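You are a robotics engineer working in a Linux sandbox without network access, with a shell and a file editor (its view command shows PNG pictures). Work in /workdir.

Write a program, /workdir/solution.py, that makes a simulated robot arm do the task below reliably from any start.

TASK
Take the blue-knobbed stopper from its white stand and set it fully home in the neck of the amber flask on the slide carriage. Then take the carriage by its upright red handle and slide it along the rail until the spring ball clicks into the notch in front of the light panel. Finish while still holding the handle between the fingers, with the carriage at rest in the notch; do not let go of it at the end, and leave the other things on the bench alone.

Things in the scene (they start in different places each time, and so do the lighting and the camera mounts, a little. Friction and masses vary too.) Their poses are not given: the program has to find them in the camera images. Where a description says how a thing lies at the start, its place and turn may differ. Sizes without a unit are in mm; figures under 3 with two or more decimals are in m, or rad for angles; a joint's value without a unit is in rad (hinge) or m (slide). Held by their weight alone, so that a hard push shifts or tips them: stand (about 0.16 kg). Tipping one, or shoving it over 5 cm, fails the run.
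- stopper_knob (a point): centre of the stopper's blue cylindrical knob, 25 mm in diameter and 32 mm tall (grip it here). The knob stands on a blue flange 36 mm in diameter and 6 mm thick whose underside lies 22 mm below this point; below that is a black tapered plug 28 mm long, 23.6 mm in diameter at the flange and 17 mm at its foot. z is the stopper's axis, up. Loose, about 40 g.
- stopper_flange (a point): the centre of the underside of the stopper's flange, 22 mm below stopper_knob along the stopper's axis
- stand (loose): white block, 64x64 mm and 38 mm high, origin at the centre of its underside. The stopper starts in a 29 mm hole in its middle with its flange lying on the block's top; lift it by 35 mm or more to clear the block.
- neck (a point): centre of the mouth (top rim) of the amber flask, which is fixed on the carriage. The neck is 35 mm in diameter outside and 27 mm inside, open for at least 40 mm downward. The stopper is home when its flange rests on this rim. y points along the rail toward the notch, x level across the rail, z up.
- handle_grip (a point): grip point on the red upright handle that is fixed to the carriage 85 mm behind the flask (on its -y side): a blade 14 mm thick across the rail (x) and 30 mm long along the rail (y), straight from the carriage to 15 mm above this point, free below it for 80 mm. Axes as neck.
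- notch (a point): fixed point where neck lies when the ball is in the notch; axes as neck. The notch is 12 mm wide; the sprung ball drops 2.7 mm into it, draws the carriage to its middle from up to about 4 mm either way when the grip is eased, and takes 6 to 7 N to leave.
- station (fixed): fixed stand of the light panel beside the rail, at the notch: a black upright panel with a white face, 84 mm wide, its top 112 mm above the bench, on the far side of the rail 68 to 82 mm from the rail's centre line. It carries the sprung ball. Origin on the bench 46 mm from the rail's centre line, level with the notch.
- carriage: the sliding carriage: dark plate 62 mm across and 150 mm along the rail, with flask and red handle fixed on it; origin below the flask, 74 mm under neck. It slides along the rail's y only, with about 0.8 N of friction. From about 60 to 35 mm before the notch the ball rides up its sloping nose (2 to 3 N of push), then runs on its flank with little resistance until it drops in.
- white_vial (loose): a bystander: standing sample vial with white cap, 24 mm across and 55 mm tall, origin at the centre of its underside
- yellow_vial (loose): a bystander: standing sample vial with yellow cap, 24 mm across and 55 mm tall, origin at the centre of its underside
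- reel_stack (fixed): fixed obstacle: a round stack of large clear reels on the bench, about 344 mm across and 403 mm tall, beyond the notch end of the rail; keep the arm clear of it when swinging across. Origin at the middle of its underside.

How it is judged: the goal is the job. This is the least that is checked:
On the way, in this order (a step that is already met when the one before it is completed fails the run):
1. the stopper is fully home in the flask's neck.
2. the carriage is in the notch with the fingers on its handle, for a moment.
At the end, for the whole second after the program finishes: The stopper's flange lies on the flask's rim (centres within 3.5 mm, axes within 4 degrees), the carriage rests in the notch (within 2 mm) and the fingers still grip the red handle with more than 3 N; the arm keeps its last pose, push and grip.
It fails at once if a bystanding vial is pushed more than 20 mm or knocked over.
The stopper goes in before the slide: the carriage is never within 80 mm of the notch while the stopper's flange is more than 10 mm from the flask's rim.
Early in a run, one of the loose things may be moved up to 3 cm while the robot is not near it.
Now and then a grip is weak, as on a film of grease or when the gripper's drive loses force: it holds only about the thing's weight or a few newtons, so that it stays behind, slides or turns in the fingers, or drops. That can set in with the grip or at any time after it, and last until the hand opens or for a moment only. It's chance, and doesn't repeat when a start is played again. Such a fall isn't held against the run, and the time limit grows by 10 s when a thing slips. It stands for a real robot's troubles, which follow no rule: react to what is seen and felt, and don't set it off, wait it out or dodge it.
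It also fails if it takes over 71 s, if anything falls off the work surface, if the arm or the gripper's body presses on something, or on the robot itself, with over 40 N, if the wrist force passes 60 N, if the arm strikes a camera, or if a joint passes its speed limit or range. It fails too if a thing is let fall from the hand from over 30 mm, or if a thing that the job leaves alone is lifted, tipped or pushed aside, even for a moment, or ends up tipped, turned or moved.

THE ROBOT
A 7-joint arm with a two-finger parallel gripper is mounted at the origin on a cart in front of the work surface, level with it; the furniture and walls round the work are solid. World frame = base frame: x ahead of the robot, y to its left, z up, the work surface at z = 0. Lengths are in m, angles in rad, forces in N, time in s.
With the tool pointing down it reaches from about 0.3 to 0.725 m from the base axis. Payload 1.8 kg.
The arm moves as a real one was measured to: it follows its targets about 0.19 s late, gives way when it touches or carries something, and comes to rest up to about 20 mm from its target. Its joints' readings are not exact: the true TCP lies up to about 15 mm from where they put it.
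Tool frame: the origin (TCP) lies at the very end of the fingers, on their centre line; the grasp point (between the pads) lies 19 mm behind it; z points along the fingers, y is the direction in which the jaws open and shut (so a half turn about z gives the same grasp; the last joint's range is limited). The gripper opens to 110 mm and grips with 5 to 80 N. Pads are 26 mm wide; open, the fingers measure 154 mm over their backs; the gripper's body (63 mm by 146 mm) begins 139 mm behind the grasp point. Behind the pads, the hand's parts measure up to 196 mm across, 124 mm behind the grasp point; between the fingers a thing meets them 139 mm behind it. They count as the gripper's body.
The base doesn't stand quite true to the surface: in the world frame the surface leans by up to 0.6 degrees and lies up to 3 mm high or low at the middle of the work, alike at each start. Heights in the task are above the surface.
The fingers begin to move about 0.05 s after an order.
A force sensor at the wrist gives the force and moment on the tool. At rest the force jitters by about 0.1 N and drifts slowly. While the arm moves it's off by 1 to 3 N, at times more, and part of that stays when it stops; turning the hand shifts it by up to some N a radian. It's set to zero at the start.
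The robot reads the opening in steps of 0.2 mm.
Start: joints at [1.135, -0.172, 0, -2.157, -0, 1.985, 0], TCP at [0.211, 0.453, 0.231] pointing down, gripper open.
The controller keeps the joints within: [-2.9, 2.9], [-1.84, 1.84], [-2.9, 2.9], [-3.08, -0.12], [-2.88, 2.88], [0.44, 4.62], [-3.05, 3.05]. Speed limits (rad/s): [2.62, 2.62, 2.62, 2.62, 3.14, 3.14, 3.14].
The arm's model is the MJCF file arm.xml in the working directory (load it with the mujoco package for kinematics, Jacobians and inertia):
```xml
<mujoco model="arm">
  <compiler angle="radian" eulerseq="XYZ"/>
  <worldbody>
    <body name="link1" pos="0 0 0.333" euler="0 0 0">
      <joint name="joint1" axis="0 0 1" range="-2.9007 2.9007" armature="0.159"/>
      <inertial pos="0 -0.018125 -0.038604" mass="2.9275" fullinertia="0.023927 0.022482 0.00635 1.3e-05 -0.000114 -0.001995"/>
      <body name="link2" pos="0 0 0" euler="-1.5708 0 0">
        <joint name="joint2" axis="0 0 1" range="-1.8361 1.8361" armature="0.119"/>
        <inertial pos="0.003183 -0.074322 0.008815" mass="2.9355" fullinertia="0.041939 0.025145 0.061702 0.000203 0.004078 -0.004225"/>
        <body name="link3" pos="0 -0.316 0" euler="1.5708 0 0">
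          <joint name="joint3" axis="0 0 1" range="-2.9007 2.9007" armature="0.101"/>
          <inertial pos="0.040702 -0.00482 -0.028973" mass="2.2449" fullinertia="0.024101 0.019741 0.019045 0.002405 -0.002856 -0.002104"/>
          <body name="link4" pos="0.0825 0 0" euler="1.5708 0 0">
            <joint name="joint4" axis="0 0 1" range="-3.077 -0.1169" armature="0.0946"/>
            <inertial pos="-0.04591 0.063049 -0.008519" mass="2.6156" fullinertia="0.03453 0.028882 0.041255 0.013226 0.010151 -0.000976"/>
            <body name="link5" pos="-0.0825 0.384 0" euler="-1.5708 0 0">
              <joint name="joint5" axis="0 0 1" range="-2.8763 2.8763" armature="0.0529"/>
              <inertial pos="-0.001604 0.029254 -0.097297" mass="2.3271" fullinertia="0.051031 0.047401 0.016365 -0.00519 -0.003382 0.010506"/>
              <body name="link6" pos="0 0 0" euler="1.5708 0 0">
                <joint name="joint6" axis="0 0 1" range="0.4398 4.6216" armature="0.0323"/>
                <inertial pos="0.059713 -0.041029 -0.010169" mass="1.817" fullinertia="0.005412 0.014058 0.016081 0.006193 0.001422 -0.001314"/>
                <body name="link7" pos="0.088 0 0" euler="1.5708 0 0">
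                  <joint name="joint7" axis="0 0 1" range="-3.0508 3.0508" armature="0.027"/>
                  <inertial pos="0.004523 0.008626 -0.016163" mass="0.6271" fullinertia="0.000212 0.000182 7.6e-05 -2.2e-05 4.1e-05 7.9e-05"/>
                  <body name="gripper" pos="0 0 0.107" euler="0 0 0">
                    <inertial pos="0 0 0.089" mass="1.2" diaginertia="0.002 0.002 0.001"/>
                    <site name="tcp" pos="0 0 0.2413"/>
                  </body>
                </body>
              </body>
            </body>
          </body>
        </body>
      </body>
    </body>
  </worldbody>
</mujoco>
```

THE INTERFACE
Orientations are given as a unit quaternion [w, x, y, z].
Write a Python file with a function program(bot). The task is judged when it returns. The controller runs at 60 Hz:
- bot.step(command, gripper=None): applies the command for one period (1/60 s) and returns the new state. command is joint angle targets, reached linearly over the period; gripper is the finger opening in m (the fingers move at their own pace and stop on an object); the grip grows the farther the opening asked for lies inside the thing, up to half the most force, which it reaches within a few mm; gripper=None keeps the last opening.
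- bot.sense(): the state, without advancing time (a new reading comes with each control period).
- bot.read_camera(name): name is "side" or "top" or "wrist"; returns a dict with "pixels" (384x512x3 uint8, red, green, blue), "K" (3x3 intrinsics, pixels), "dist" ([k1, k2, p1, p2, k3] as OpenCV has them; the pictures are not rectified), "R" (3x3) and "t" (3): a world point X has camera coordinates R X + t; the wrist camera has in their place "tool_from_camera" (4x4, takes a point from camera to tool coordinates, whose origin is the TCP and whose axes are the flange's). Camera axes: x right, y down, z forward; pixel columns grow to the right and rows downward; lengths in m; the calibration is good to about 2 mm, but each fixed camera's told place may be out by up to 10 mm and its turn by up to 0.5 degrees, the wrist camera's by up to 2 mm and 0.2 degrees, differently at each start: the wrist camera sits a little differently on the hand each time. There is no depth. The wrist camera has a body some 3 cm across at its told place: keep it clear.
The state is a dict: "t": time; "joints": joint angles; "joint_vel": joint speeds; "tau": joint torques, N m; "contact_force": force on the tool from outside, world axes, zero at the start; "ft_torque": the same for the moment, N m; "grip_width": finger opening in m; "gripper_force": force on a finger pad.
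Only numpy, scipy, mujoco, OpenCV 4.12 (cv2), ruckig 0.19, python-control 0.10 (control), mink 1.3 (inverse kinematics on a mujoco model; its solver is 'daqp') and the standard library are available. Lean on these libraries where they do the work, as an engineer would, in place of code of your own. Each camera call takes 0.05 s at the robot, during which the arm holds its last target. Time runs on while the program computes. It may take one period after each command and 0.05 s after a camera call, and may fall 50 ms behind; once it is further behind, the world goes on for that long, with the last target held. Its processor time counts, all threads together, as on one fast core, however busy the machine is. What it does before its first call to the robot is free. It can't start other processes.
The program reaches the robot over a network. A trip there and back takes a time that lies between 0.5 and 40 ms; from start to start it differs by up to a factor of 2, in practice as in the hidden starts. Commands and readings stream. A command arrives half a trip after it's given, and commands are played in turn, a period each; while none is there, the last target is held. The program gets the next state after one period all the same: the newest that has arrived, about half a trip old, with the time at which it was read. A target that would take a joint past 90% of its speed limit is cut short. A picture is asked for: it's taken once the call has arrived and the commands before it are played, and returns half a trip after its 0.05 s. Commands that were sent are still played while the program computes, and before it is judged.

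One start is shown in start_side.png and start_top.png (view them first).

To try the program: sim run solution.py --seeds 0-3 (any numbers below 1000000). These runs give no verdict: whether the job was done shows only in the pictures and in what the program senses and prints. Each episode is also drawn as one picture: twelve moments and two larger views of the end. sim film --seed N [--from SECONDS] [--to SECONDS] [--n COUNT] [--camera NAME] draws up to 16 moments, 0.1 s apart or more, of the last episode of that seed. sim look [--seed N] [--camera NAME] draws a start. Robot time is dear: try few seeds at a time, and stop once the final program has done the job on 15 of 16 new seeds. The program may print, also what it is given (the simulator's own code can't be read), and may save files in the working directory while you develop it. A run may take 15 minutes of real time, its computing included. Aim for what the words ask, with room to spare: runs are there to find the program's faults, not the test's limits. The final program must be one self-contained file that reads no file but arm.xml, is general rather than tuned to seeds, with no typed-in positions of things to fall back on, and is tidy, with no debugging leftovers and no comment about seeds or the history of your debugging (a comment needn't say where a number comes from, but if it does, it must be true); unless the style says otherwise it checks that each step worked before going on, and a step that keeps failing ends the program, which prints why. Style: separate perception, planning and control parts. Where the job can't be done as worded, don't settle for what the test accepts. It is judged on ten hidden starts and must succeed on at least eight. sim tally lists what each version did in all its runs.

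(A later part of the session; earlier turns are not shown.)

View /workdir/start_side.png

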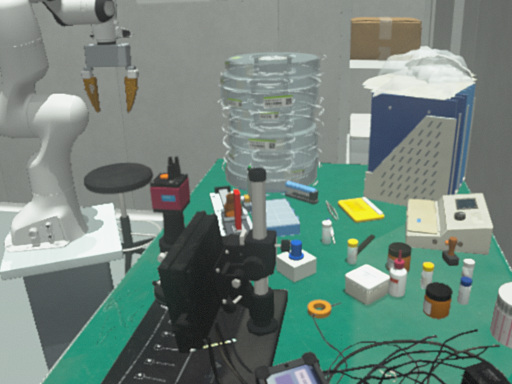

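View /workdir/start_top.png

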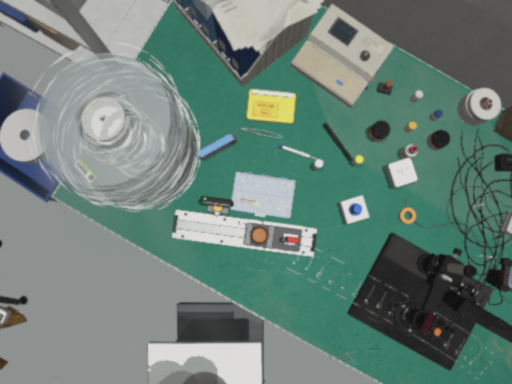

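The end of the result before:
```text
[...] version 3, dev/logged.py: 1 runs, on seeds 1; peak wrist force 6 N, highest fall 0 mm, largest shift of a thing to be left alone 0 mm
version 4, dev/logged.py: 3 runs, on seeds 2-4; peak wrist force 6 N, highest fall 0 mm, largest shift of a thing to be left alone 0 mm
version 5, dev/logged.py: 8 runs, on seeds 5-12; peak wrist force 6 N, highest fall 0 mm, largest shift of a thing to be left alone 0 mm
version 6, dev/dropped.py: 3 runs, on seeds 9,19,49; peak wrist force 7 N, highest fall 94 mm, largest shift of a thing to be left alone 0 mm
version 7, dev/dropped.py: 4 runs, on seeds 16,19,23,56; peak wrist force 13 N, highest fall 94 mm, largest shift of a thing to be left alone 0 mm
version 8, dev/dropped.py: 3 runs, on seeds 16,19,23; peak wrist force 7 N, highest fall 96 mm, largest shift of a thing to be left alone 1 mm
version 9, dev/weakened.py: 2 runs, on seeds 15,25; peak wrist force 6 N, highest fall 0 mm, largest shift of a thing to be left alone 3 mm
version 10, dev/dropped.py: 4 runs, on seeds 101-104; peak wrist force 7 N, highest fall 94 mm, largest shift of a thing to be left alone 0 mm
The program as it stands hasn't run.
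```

```bash
cd /workdir && cat dev/weak.py dev/drop.py dev/tail.py; ls -lt dev/logs | head -20; ls; ls -t /tmp/bash_jobs.*/ | head -3; grep -l "weakened.py" /tmp/bash_jobs.*/*/stdout 2>/dev/null | head
```

```bash
cd /workdir && cat dev/parts/1_perception.py
```

```text

_D = {'knob': 0, 'handle': 0, 'on': None}
def INJECT(s, g):
    on = _D['on']
    if on:
        if g > 0.03: _D['on'] = None; return g
        _D['zero'] = _D['zero'] + 1 if s['gripper_force'] < 0.03 else 0
        if on == 'handle':
            if _D['zero'] > 10: return g
            _D['g'] += float(np.clip((s['gripper_force'] - 1.3) * 6e-6, -2e-5, 1e-4))
        return _D['g']
    if s['gripper_force'] > 39 and g < 0.02:
        kind = 'knob' if s['grip_width'] > 0.017 else 'handle'
        _D[kind] += 1
        if _D[kind] == (8 if kind == 'knob' else 60):
            _D.update(on=kind, g=0.027 if kind == 'knob' else 0.0125, zero=0); print('INJECT weak', kind, s['t'])
    return g
def FAKE(r):
    if _D['on'] == 'knob': return dict(r, gripper_force=40.0, grip_width=0.022)
    if _D['on'] == 'handle' and r['grip_width'] > 0.008: return dict(r, gripper_force=40.0)
    return r

_D = {'rng': np.random.default_rng()}
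def INJECT(s, g):
    if 't' in _D: return 0.032 if s['t'] < _D['t'] + 0.25 else g
    if s['gripper_force'] > 30 and s['grip_width'] > 0.018:
        _D.setdefault('q', s['joints'][0]); _D.setdefault('d', _D['rng'].uniform(0.01, 0.22))
        if abs(s['joints'][0] - _D['q']) > _D['d']:
            _D['t'] = s['t']; print('INJECT drop', s['t'], _D['d'])
    return g

_program = program
def program(bot):
    import pickle, time, traceback, os
    np.set_printoptions(precision=3, suppress=True, linewidth=170)
    log, pics = [], []
    class B:
        def sense(s): return bot.sense()
        def step(s, c, g=None):
            if bot.sense()['t'] > 69.5: raise RuntimeError('dev time limit')
            if 'INJECT' in globals(): g = INJECT(bot.sense(), g)
            r = bot.step(c, g); log.append((np.array(c), g, r))
            return FAKE(r) if 'FAKE' in globals() else r
        def read_camera(s, n):
            c = bot.read_camera(n); pics.append((n, c, bot.sense())); return c
    b = B()
    refs = []; _step = Servo.step
    def step(s, *a, **k):
        _step(s, *a, **k); refs.append((s.history[0].copy(), s.joints, s.integral.copy()))
    Servo.step = step
    _fit = fit; mis = []
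    def f2(*a, **k):
        r = _fit(*a, **k); mis.append(round(float(max(r[1])), 2)); return r
    globals()['fit'] = f2
    try: _program(b)
    except Exception: traceback.print_exc(file=__import__('sys').stdout)
    name = f"/workdir/dev/logs/{int(time.time()*1000)%10**9}.pkl"
    print(name, 'misfits', mis[:16])
    pickle.dump((log, pics), open(name, 'wb')); pickle.dump(refs, open(name + '.ref', 'wb'))
total 320364
-rw-r--r-- 1 agent agent  1029083 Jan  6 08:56 225775951.pkl.ref
-rw-r--r-- 1 agent agent 19142190 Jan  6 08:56 225775951.pkl
-rw-r--r-- 1 agent agent  1027523 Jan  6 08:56 225773126.pkl.ref
-rw-r--r-- 1 agent agent 18549403 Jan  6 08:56 225773126.pkl
-rw-r--r-- 1 agent agent   896205 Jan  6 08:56 225760475.pkl.ref
-rw-r--r-- 1 agent agent 16518232 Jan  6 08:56 225760475.pkl
-rw-r--r-- 1 agent agent   442698 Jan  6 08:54 225663204.pkl.ref
-rw-r--r-- 1 agent agent  9726420 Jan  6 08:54 225663204.pkl
-rw-r--r-- 1 agent agent   748245 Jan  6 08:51 225477442.pkl.ref
-rw-r--r-- 1 agent agent 16823282 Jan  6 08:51 225477442.pkl
-rw-r--r-- 1 agent agent   610427 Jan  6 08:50 225454393.pkl.ref
-rw-r--r-- 1 agent agent 14189899 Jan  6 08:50 225454393.pkl
-rw-r--r-- 1 agent agent   914405 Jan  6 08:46 225205269.pkl.ref
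-rw-r--r-- 1 agent agent 15963507 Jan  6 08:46 225205269.pkl
-rw-r--r-- 1 agent agent   892565 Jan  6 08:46 225193203.pkl.ref
-rw-r--r-- 1 agent agent 15920891 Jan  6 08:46 225193203.pkl
-rw-r--r-- 1 agent agent   370929 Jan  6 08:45 225107596.pkl.ref
-rw-r--r-- 1 agent agent  9587533 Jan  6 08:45 225107596.pkl
-rw-r--r-- 1 agent agent  1005943 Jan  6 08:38 224706943.pkl.ref
arm.xml
dev
pics
solution.py
start_side.png
start_top.png
c7327178fdcf
```

```text

# ======================================================================================
# Perception: coloured blobs give first guesses, solid shapes fitted to outlines give poses
# ======================================================================================

def ring(radius, z, clip_y=np.inf):
    angles = np.linspace(0, 2 * np.pi, 32, endpoint=False)
    return np.c_[radius * np.cos(angles), np.clip(radius * np.sin(angles), -clip_y, clip_y), np.full(32, z)]


def cylinder(radius, bottom, top):
    return np.r_[ring(radius, bottom), ring(radius, top)]


def box(xs, ys, zs):
    """All combinations of these coordinates: a box's corners, or a grid."""
    return np.stack(np.meshgrid(xs, ys, zs, indexing="ij"), axis=-1).reshape(-1, 3)


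@dataclass(frozen=True, eq=False)
class Shape:
    """A thing of one colour, as a union of convex parts given by their corner points."""
    hues: tuple             # OpenCV's 0..180 scale; a negative start wraps round
    saturation: int         # the least, low enough for a hazy lens
    chroma: int             # the least spread between the red, green and blue values
    parts: tuple
    thickness: int = 1      # in wrist pictures, pixels; thinner strips of its colour are something else


# Sizes that the task doesn't give, and those of the shapes (whose edges are bevelled), were
# measured in wrist-camera pictures.
KNOB_WIDTH = 0.025
KNOB_OVER_FLANGE = 0.022    # from the flange's underside to the knob's centre
PLUG_LENGTH = 0.028
STOPPER_LENGTH = 0.066
KNOB_ON_STAND = 0.038 + KNOB_OVER_FLANGE
NECK_HEIGHT = 0.097
HANDLE_WIDTH = 0.014
HANDLE_GRIP = np.array([0.0, -0.085, 0.030])        # from the neck
HANDLE_TOP = 0.045
HOLDER_CENTRE = np.array([0.059, 0.0, -0.061])      # of the ball holder's top, from the notch

STOPPER = Shape((102, 122), 70, 28,                 # origin: the knob's centre
                (cylinder(0.0123, -0.016, 0.015), cylinder(0.0177, -0.022, -0.016)), thickness=9)
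PLUG = np.r_[ring(0.0118, -0.022), ring(0.0085, -0.050)]
FLASK = Shape((6, 30), 40, 11,                      # origin: the neck; clamps hide part of the base
              (np.r_[ring(0.024, -0.058, 0.0207), cylinder(0.024, -0.048, -0.0306), ring(0.0173, -0.014)],
               cylinder(0.0173, -0.014, 0.0)))
HANDLE = Shape((-10, 6), 45, 13,                    # origin: the neck
               (box((-0.0065, 0.0065), (-0.0995, -0.071), (-0.054, 0.0443)),))
HOLDER = Shape((16, 33), 45, 14,                    # origin: the notch
               (box((-0.008, 0.008), (-0.0115, 0.0115), (-0.014, 0.0)) + HOLDER_CENTRE,))


def hand_parts(opening):
    """Generous convex hulls of the fingers and the gripper's body, in the tool frame."""
    inner = opening / 2
    finger = np.r_[box((-0.013, 0.013), (inner, inner + 0.004), (0.0,)),
                   box((-0.017, 0.017), (inner, inner + 0.032), (-0.100,)),
                   box((-0.030, 0.030), (inner, inner + 0.050), (-0.160,))]
    return finger, finger * (1, -1, 1), box((-0.032, 0.032), (-0.080, 0.080), (-0.174, -0.190))


def disc(diameter):
    return cv2.getStructuringElement(cv2.MORPH_ELLIPSE, (diameter, diameter))


def row_edges(pixels, patch, hidden):
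    """Where the image's rows cross the patch's edge, refined by how the colours mix there."""
    v, u = np.nonzero((patch[:, 1:] != patch[:, :-1]) & (hidden[:, 1:] + hidden[:, :-1] == 0))
    left, a, b, right = (pixels[v, u + step].astype(float) for step in (-1, 0, 1, 2))
    contrast = left - right
    left_share = ((a + b - 2 * right) * contrast).sum(1) / ((contrast ** 2).sum(1) + 1)
    return np.c_[u - 0.5 + np.clip(left_share, 0, 2), v]


class View:
    """One picture, with the means to go between its pixels and the world."""

    def __init__(self, picture, state, kinematics):
        self.pixels = picture["pixels"]
        self.hsv = cv2.cvtColor(self.pixels, cv2.COLOR_RGB2HSV)
        red, green, blue = cv2.split(self.pixels)
        self.chroma = self.hsv[..., 2] - cv2.min(cv2.min(red, green), blue)
        self.K, self.dist = np.asarray(picture["K"]), np.asarray(picture["dist"])
        self.kinematics, self.readings = kinematics, np.array(state["joints"])
        self.mount = picture.get("tool_from_camera")
        self.hidden = np.zeros(self.hsv.shape[:2], np.uint8)
        if self.mount is None:
            self.fixed_pose = np.linalg.inv(pose_of(picture["t"], picture["R"]))
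        else:
            self.hidden = self.silhouette(hand_parts(state["grip_width"]), self.tool_pose(), margin=3)
        self.hidden[[0, -1], :] = self.hidden[:, [0, -1]] = 1

    def tool_pose(self, offsets=None):
        offsets = self.kinematics.reading_offsets if offsets is None else offsets
        return self.kinematics.tool_pose(self.readings + offsets)

    def camera_pose(self, offsets=None):
        return self.fixed_pose if self.mount is None else self.tool_pose(offsets) @ self.mount

    def rays(self, pixels):
        """Pixels as (x/z, y/z) in the camera's frame."""
        return cv2.undistortPoints(np.asarray(pixels, float).reshape(-1, 1, 2), self.K, self.dist)[:, 0]

    def pixels_of(self, points):
        in_camera = place(np.linalg.inv(self.camera_pose()), points)
        return cv2.projectPoints(in_camera, np.zeros(3), np.zeros(3), self.K, self.dist)[0][:, 0]

    def at_height(self, pixels, height):
        """The points of a level plane that show at these pixels."""
        camera = self.camera_pose()
        rays = self.rays(pixels)
        directions = np.c_[rays, np.ones(len(rays))] @ camera[:3, :3].T
        return camera[:3, 3] + directions * (height - camera[2, 3]) / directions[:, 2:]

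    def silhouette(self, parts, pose, margin=0):
        mask = np.zeros_like(self.hidden)
        for part in parts:
            corners = np.rint(self.pixels_of(place(pose, part))).astype(np.int32)
            cv2.fillConvexPoly(mask, cv2.convexHull(corners), 1)
        return cv2.dilate(mask, np.ones((2 * margin + 1,) * 2, np.uint8))

    def colour_mask(self, shape):
        first, last = shape.hues
        mask = cv2.inRange(self.hsv, (max(first, 0), shape.saturation, 0), (last, 255, 255))
        if first < 0:
            mask |= cv2.inRange(self.hsv, (180 + first, shape.saturation, 0), (180, 255, 255))
        mask = ((mask > 0) & (self.chroma >= shape.chroma) & (self.hidden == 0)).astype(np.uint8)
        if self.mount is not None and shape.thickness > 1:
            mask &= cv2.dilate(cv2.erode(mask, disc(shape.thickness)), disc(shape.thickness + 8))
        return mask

    def mat_mask(self):
        return cv2.medianBlur(cv2.inRange(self.hsv, (68, 60, 20), (94, 255, 255)), 5) > 0

    def shows_mat(self, points):
        """For each point, whether the green mat shows where it would be in the picture."""
        pixels = np.rint(self.pixels_of(points)).astype(int)
        inside = np.all((pixels >= 0) & (pixels < self.hidden.shape[::-1]), axis=1)
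        columns, rows = (pixels * inside[:, None]).T
        return inside & self.mat_mask()[rows, columns]

    def blobs(self, shape, height):
        """The patches of the shape's colour, as if they lay level at this height."""
        found = []
        for contour in cv2.findContours(self.colour_mask(shape), cv2.RETR_EXTERNAL, cv2.CHAIN_APPROX_NONE)[0]:
            if len(contour) >= 10:
                border = self.at_height(contour[:, 0], height)[:, :2]
                centre, sides, _ = cv2.minAreaRect((1000 * border).astype(np.float32))
                found.append(Blob(np.r_[np.array(centre) / 1000, height], min(sides) / 1000, max(sides) / 1000))
        return found

    def trace(self, shape, pose, behind=()):
        """The outline of the shape's patch near where `pose` puts it, or None if too little shows.

        Edges against the hand, or against the shapes in `behind`, are not its own and are left out.
        """
        hidden = self.hidden
        for other in behind:
            hidden = hidden | cv2.dilate(cv2.erode(self.colour_mask(other), disc(3)), disc(7))
        mask = self.colour_mask(shape) & (hidden == 0)
        count, labels = cv2.connectedComponents(mask, connectivity=4)
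        overlap = np.bincount(labels[self.silhouette(shape.parts, pose, margin=15) > 0], minlength=count)
        overlap[0] = 0
        if overlap.max() < 40:
            return None
        patch = (labels == overlap.argmax()).astype(np.uint8)
        cv2.drawContours(patch, cv2.findContours(patch, cv2.RETR_EXTERNAL, cv2.CHAIN_APPROX_NONE)[0], -1, 1, -1)
        pixels = np.r_[row_edges(self.pixels, patch, hidden),
                       row_edges(self.pixels.swapaxes(0, 1), patch.T, hidden.T)[:, ::-1]]
        return Outline(self, shape, self.rays(pixels)) if len(pixels) >= 25 else None


@dataclass
class Blob:
    centre: np.ndarray
    width: float
    length: float


@dataclass
class Outline:
    view: View
    shape: Shape
    rays: np.ndarray

    def misfit(self, pose, offsets=None):
        """How far, in pixels, each outline point lies outside the shape's silhouette."""
        return self.outside(self.shape.parts, pose, offsets)

    def outside(self, parts, pose, offsets=None):
        in_camera = np.linalg.solve(self.view.camera_pose(offsets), pose)
        distances = []
        for part in parts:
            points = place(in_camera, part)
            points = points[:, :2] / points[:, 2:]
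            hull = points[cv2.convexHull(points.astype(np.float32), returnPoints=False)[:, 0]]
            edges = np.diff(hull, axis=0, append=hull[:1])
            normals = edges[:, ::-1] * (1, -1) / (np.hypot(*edges.T)[:, None] + 1e-12)
            distances.append((self.rays @ normals.T - (normals * hull).sum(1)).max(1))
        return np.min(distances, axis=0) * self.view.K[0, 0]


def jaw_centre(view, opening):
    """Where, along the tool's y, the middle of the open fingertips seems to be; 0 if unclear."""
    finger_colour = cv2.inRange(view.hsv, (12, 50, 0), (27, 255, 255)) > 0
    shifts = np.linspace(-0.008, 0.008, 33)
    edges = []
    for side in (-1, 1):
        samples = box(np.linspace(-0.005, 0.005, 7), side * (opening / 2 + shifts), (0.0,))
        columns, rows = np.rint(view.pixels_of(place(view.tool_pose(), samples))).astype(int).T
        share = finger_colour[rows, columns].mean()
        if not 0.1 < share < 0.9:
            return 0.0
        edges.append(side * (0.5 - share) * np.ptp(shifts))
    return np.mean(edges)


GOOD_FIT = 0.8      # pixels


def fit(outlines, misfit, prior, spread, start=None):
    """The parameters that best explain the outlines, and each outline's mean misfit.

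    `misfit(outline, parameters)` is in pixels; `prior` and `spread` say what is known already.
    Neighbouring points err together, so an outline counts as a few dozen measurements only.
    """
    prior, spread = np.asarray(prior, float), np.asarray(spread, float)

    def softened(parameters):
        return [m / (1 + (m / 0.7) ** 2) ** 0.25 for m in (misfit(o, parameters) for o in outlines)]

    def residuals(scaled):
        return np.concatenate([m * np.sqrt(30 / len(m)) / 0.35 for m in softened(prior + scaled * spread)] + [scaled])

    scaled = np.zeros(len(prior)) if start is None else (start - prior) / spread
    best = prior + spread * least_squares(residuals, scaled, ftol=1e-3, xtol=1e-4, max_nfev=25).x
    return best, [np.abs(m).mean() for m in softened(best)]


def fit_agreeing(outlines, misfit, prior, spread, start=None):
    """As `fit`, but drops outlines that disagree. Returns the parameters and the shapes still used."""
    outlines = list(outlines)
    while outlines:
        best, misfits = fit(outlines, misfit, prior, spread, start)
        if max(misfits) < GOOD_FIT:
            return best, {o.shape for o in outlines}
        del outlines[np.argmax(misfits)]
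    return None, set()


@dataclass
class Slide:
    """The carriage on its rail: the neck's frame, and the way left to the notch."""
    neck: np.ndarray
    travel: float

    @property
    def along(self):
        return self.neck[:3, 1]

    @property
    def notch(self):
        return shifted(self.neck, self.along * self.travel)

    @property
    def bench_height(self):
        return self.neck[2, 3] - NECK_HEIGHT

    def advanced(self, distance):
        return Slide(shifted(self.neck, self.along * distance), self.travel - distance)

    def frame_of(self, shape):
        return self.notch if shape is HOLDER else self.neck


def spot_slide(view):
    """A first guess from an amber disc, a red blade behind it and a yellow block beside the way."""
    flasks = [b for b in view.blobs(FLASK, NECK_HEIGHT - 0.035) if 0.030 < b.width and b.length < 0.075]
    handles = [b for b in view.blobs(HANDLE, NECK_HEIGHT) if 0.015 < b.length < 0.090]
    holders = [b for b in view.blobs(HOLDER, NECK_HEIGHT + HOLDER_CENTRE[2]) if 0.010 < b.length < 0.040]
    guesses = []
    for flask, handle in itertools.product(flasks, handles):
        ahead = (flask.centre - handle.centre)[:2]
        neck = pose_of([*flask.centre[:2], NECK_HEIGHT], turn(UP * np.arctan2(-ahead[0], ahead[1])))
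        for holder in holders:
            across, travel, _ = place(np.linalg.inv(neck), holder.centre)
            doubt = max(abs(np.linalg.norm(ahead) + HANDLE_GRIP[1]) / 0.020, abs(across - HOLDER_CENTRE[0]) / 0.030)
            if doubt < 1 and 0.06 < travel < 0.35:
                guesses.append((doubt, Slide(neck, travel)))
    return min(guesses, key=lambda guess: guess[0])[1] if guesses else None


def trace_slide(view, slide):
    outlines = (view.trace(FLASK, slide.neck, behind=(STOPPER, HANDLE)),
                view.trace(HANDLE, slide.neck),
                view.trace(HOLDER, slide.notch))
    return [outline for outline in outlines if outline]


def calibrate(outlines, guess, offsets):
    """The slide and the joint readings' offsets, fitted together to several views; or None."""
    def unpack(p):
        return Slide(pose_of(p[:3], turn(p[3:6] * (1, 1, 0)) @ turn(UP * p[5])), p[6])

    yaw = np.arctan2(-guess.along[0], guess.along[1])
    start = np.r_[guess.neck[:3, 3], 0, 0, yaw, guess.travel, offsets]
    prior = np.r_[start[:2], NECK_HEIGHT, start[3:7], np.zeros(7)]
    spread = np.r_[0.02, 0.02, 0.004, 0.006, 0.006, 0.1, 0.03, np.full(7, 0.012)]
    best, shapes = fit_agreeing(outlines, lambda o, p: o.misfit(unpack(p).frame_of(o.shape), p[7:]),
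                                prior, spread, start)
    return (unpack(best), best[7:]) if shapes == {FLASK, HANDLE, HOLDER} else None


def relocate_slide(view, slide):
    """The slide from one close view, or None. Only the carriage's travel is much in doubt."""
    def unpack(p):
        return Slide(slide.neck @ pose_of(p[:3]), slide.travel - p[1] + p[3])

    best, shapes = fit_agreeing(trace_slide(view, slide), lambda o, p: o.misfit(unpack(p).frame_of(o.shape)),
                                np.zeros(4), (0.003, 0.02, 0.001, 0.003))
    return unpack(best) if shapes & {FLASK, HANDLE} else None


def stopper_blobs(view, height):
    """Centres of the blue patches that are about the stopper's size."""
    return [b.centre for b in view.blobs(STOPPER, height) if 0.022 < b.width and b.length < 0.060]


def spot_stopper_on_stand(view):
    """A first guess at the knob's centre: the blue patch with the most white round it."""
    def whiteness(centre):
        outer, inner = (view.silhouette([ring(radius, 0.0)], pose_of(centre)) > 0 for radius in (0.029, 0.022))
        _, saturation, value = view.hsv[outer & ~inner].T
        return np.mean((saturation < 60) & (value > 70))

    centres = [c for c in stopper_blobs(view, KNOB_ON_STAND) if np.hypot(*c[:2]) < REACH]
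    best = max(centres, key=whiteness, default=None)
    return best if best is not None and whiteness(best) > 0.4 else None


def spot_stopper_near(view, point, within):
    best = min(stopper_blobs(view, point[2]), key=lambda c: np.linalg.norm(c - point), default=None)
    return best if best is not None and np.linalg.norm(best - point) < within else None


def fit_stopper(outlines, guess, shift_spread, tilt_spread):
    """The stopper's pose near `guess`, and its misfit. The spreads are along the guess's axes."""
    def unpack(p):
        return guess @ pose_of(p[:3], turn([p[3], p[4], 0]))

    best, misfits = fit(outlines, lambda o, p: o.misfit(unpack(p)), np.zeros(5), (*shift_spread, *tilt_spread))
    return unpack(best), max(misfits)


def without_plug(outline, stopper):
    """Seen from the plug's side, the plug cuts into the blue patch: that edge is left out."""
    to_camera = outline.view.camera_pose()[:3, 3] - stopper[:3, 3]
    own = outline.outside([PLUG], stopper) > 4
    if angle_between(to_camera, stopper[:3, 2]) < 1.45 or own.sum() < 25:
        return outline
    return Outline(outline.view, outline.shape, outline.rays[own])


def locate_stopper(views, guess, shift_spread, tilt_spread):
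    """The stopper's pose near `guess`, or None."""
    outlines = [view.trace(STOPPER, guess) for view in views]
    if not all(outlines):
        return None
    pose, misfit = fit_stopper([without_plug(o, guess) for o in outlines], guess, shift_spread, tilt_spread)
    return pose if misfit < GOOD_FIT else None


def locate_fallen_stopper(views, knob):
    """The stopper's pose whichever way up it is, from views on either side of it; or None."""
    outlines = [view.trace(STOPPER, pose_of(knob)) for view in views]
    if not all(outlines):
        return None
    upright, upright_misfit = fit_stopper(outlines, pose_of(knob), (0.02, 0.02, 0.05), (0.02, 0.02))

    def best_of(azimuths, tilts):
        guesses = [pose_of(upright[:3, 3], turn(UP * azimuth) @ turn([0, tilt, 0]))
                   for azimuth, tilt in itertools.product(azimuths, tilts)]
        return min((fit_stopper(outlines, guess, (0.015,) * 3, (0.5, 0.5)) for guess in guesses), key=lambda r: r[1])

    # Tilts above and below the level look much alike, so each is tried once the azimuth is known.
    axis = best_of(np.arange(6) * np.pi / 3, [np.pi / 2])[0][:3, 2]
    tilted, misfit = best_of([np.arctan2(axis[1], axis[0])], np.radians([15, 50, 95, 135]))
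    if upright_misfit < misfit + 0.05:
        return upright if upright_misfit < GOOD_FIT else None
    return locate_stopper(views, tilted, (0.01,) * 3, (0.2, 0.2))


class BenchMap:
    """How much bare mat there is round each place, from the top camera."""

    CELL = 0.005
    EDGE_MARGIN = 0.05
    BULKY = 0.11        # things of this radius or more, such as the reel stack, are taken to be tall

    def __init__(self, view):
        xs, ys = np.arange(0, 1.1, self.CELL), np.arange(-0.9, 0.7, self.CELL)
        self.corner = np.array([xs[0], ys[0]])
        mat = view.shows_mat(box(xs, ys, (0.0,))).reshape(len(xs), len(ys))
        bench = np.zeros(mat.shape, np.uint8)
        cv2.fillConvexPoly(bench, cv2.convexHull(cv2.findNonZero(mat.astype(np.uint8))), 1)
        inland = self.depth_within(bench) > self.EDGE_MARGIN
        self.to_anything = self.depth_within(mat & inland)
        self.to_tall = self.depth_within(~(inland & (self.depth_within(~mat) > self.BULKY))) - self.BULKY

    def depth_within(self, mask):
        return cv2.distanceTransform(mask.astype(np.uint8), cv2.DIST_L2, 5) * self.CELL

    def room(self, points):
        """Level distances from the points to anything at all, and to tall things."""
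        cells = np.rint((points[:, :2] - self.corner) / self.CELL).astype(int)
        rows, columns = cells.clip(0, np.array(self.to_tall.shape) - 1).T
        return self.to_anything[rows, columns], self.to_tall[rows, columns]
```

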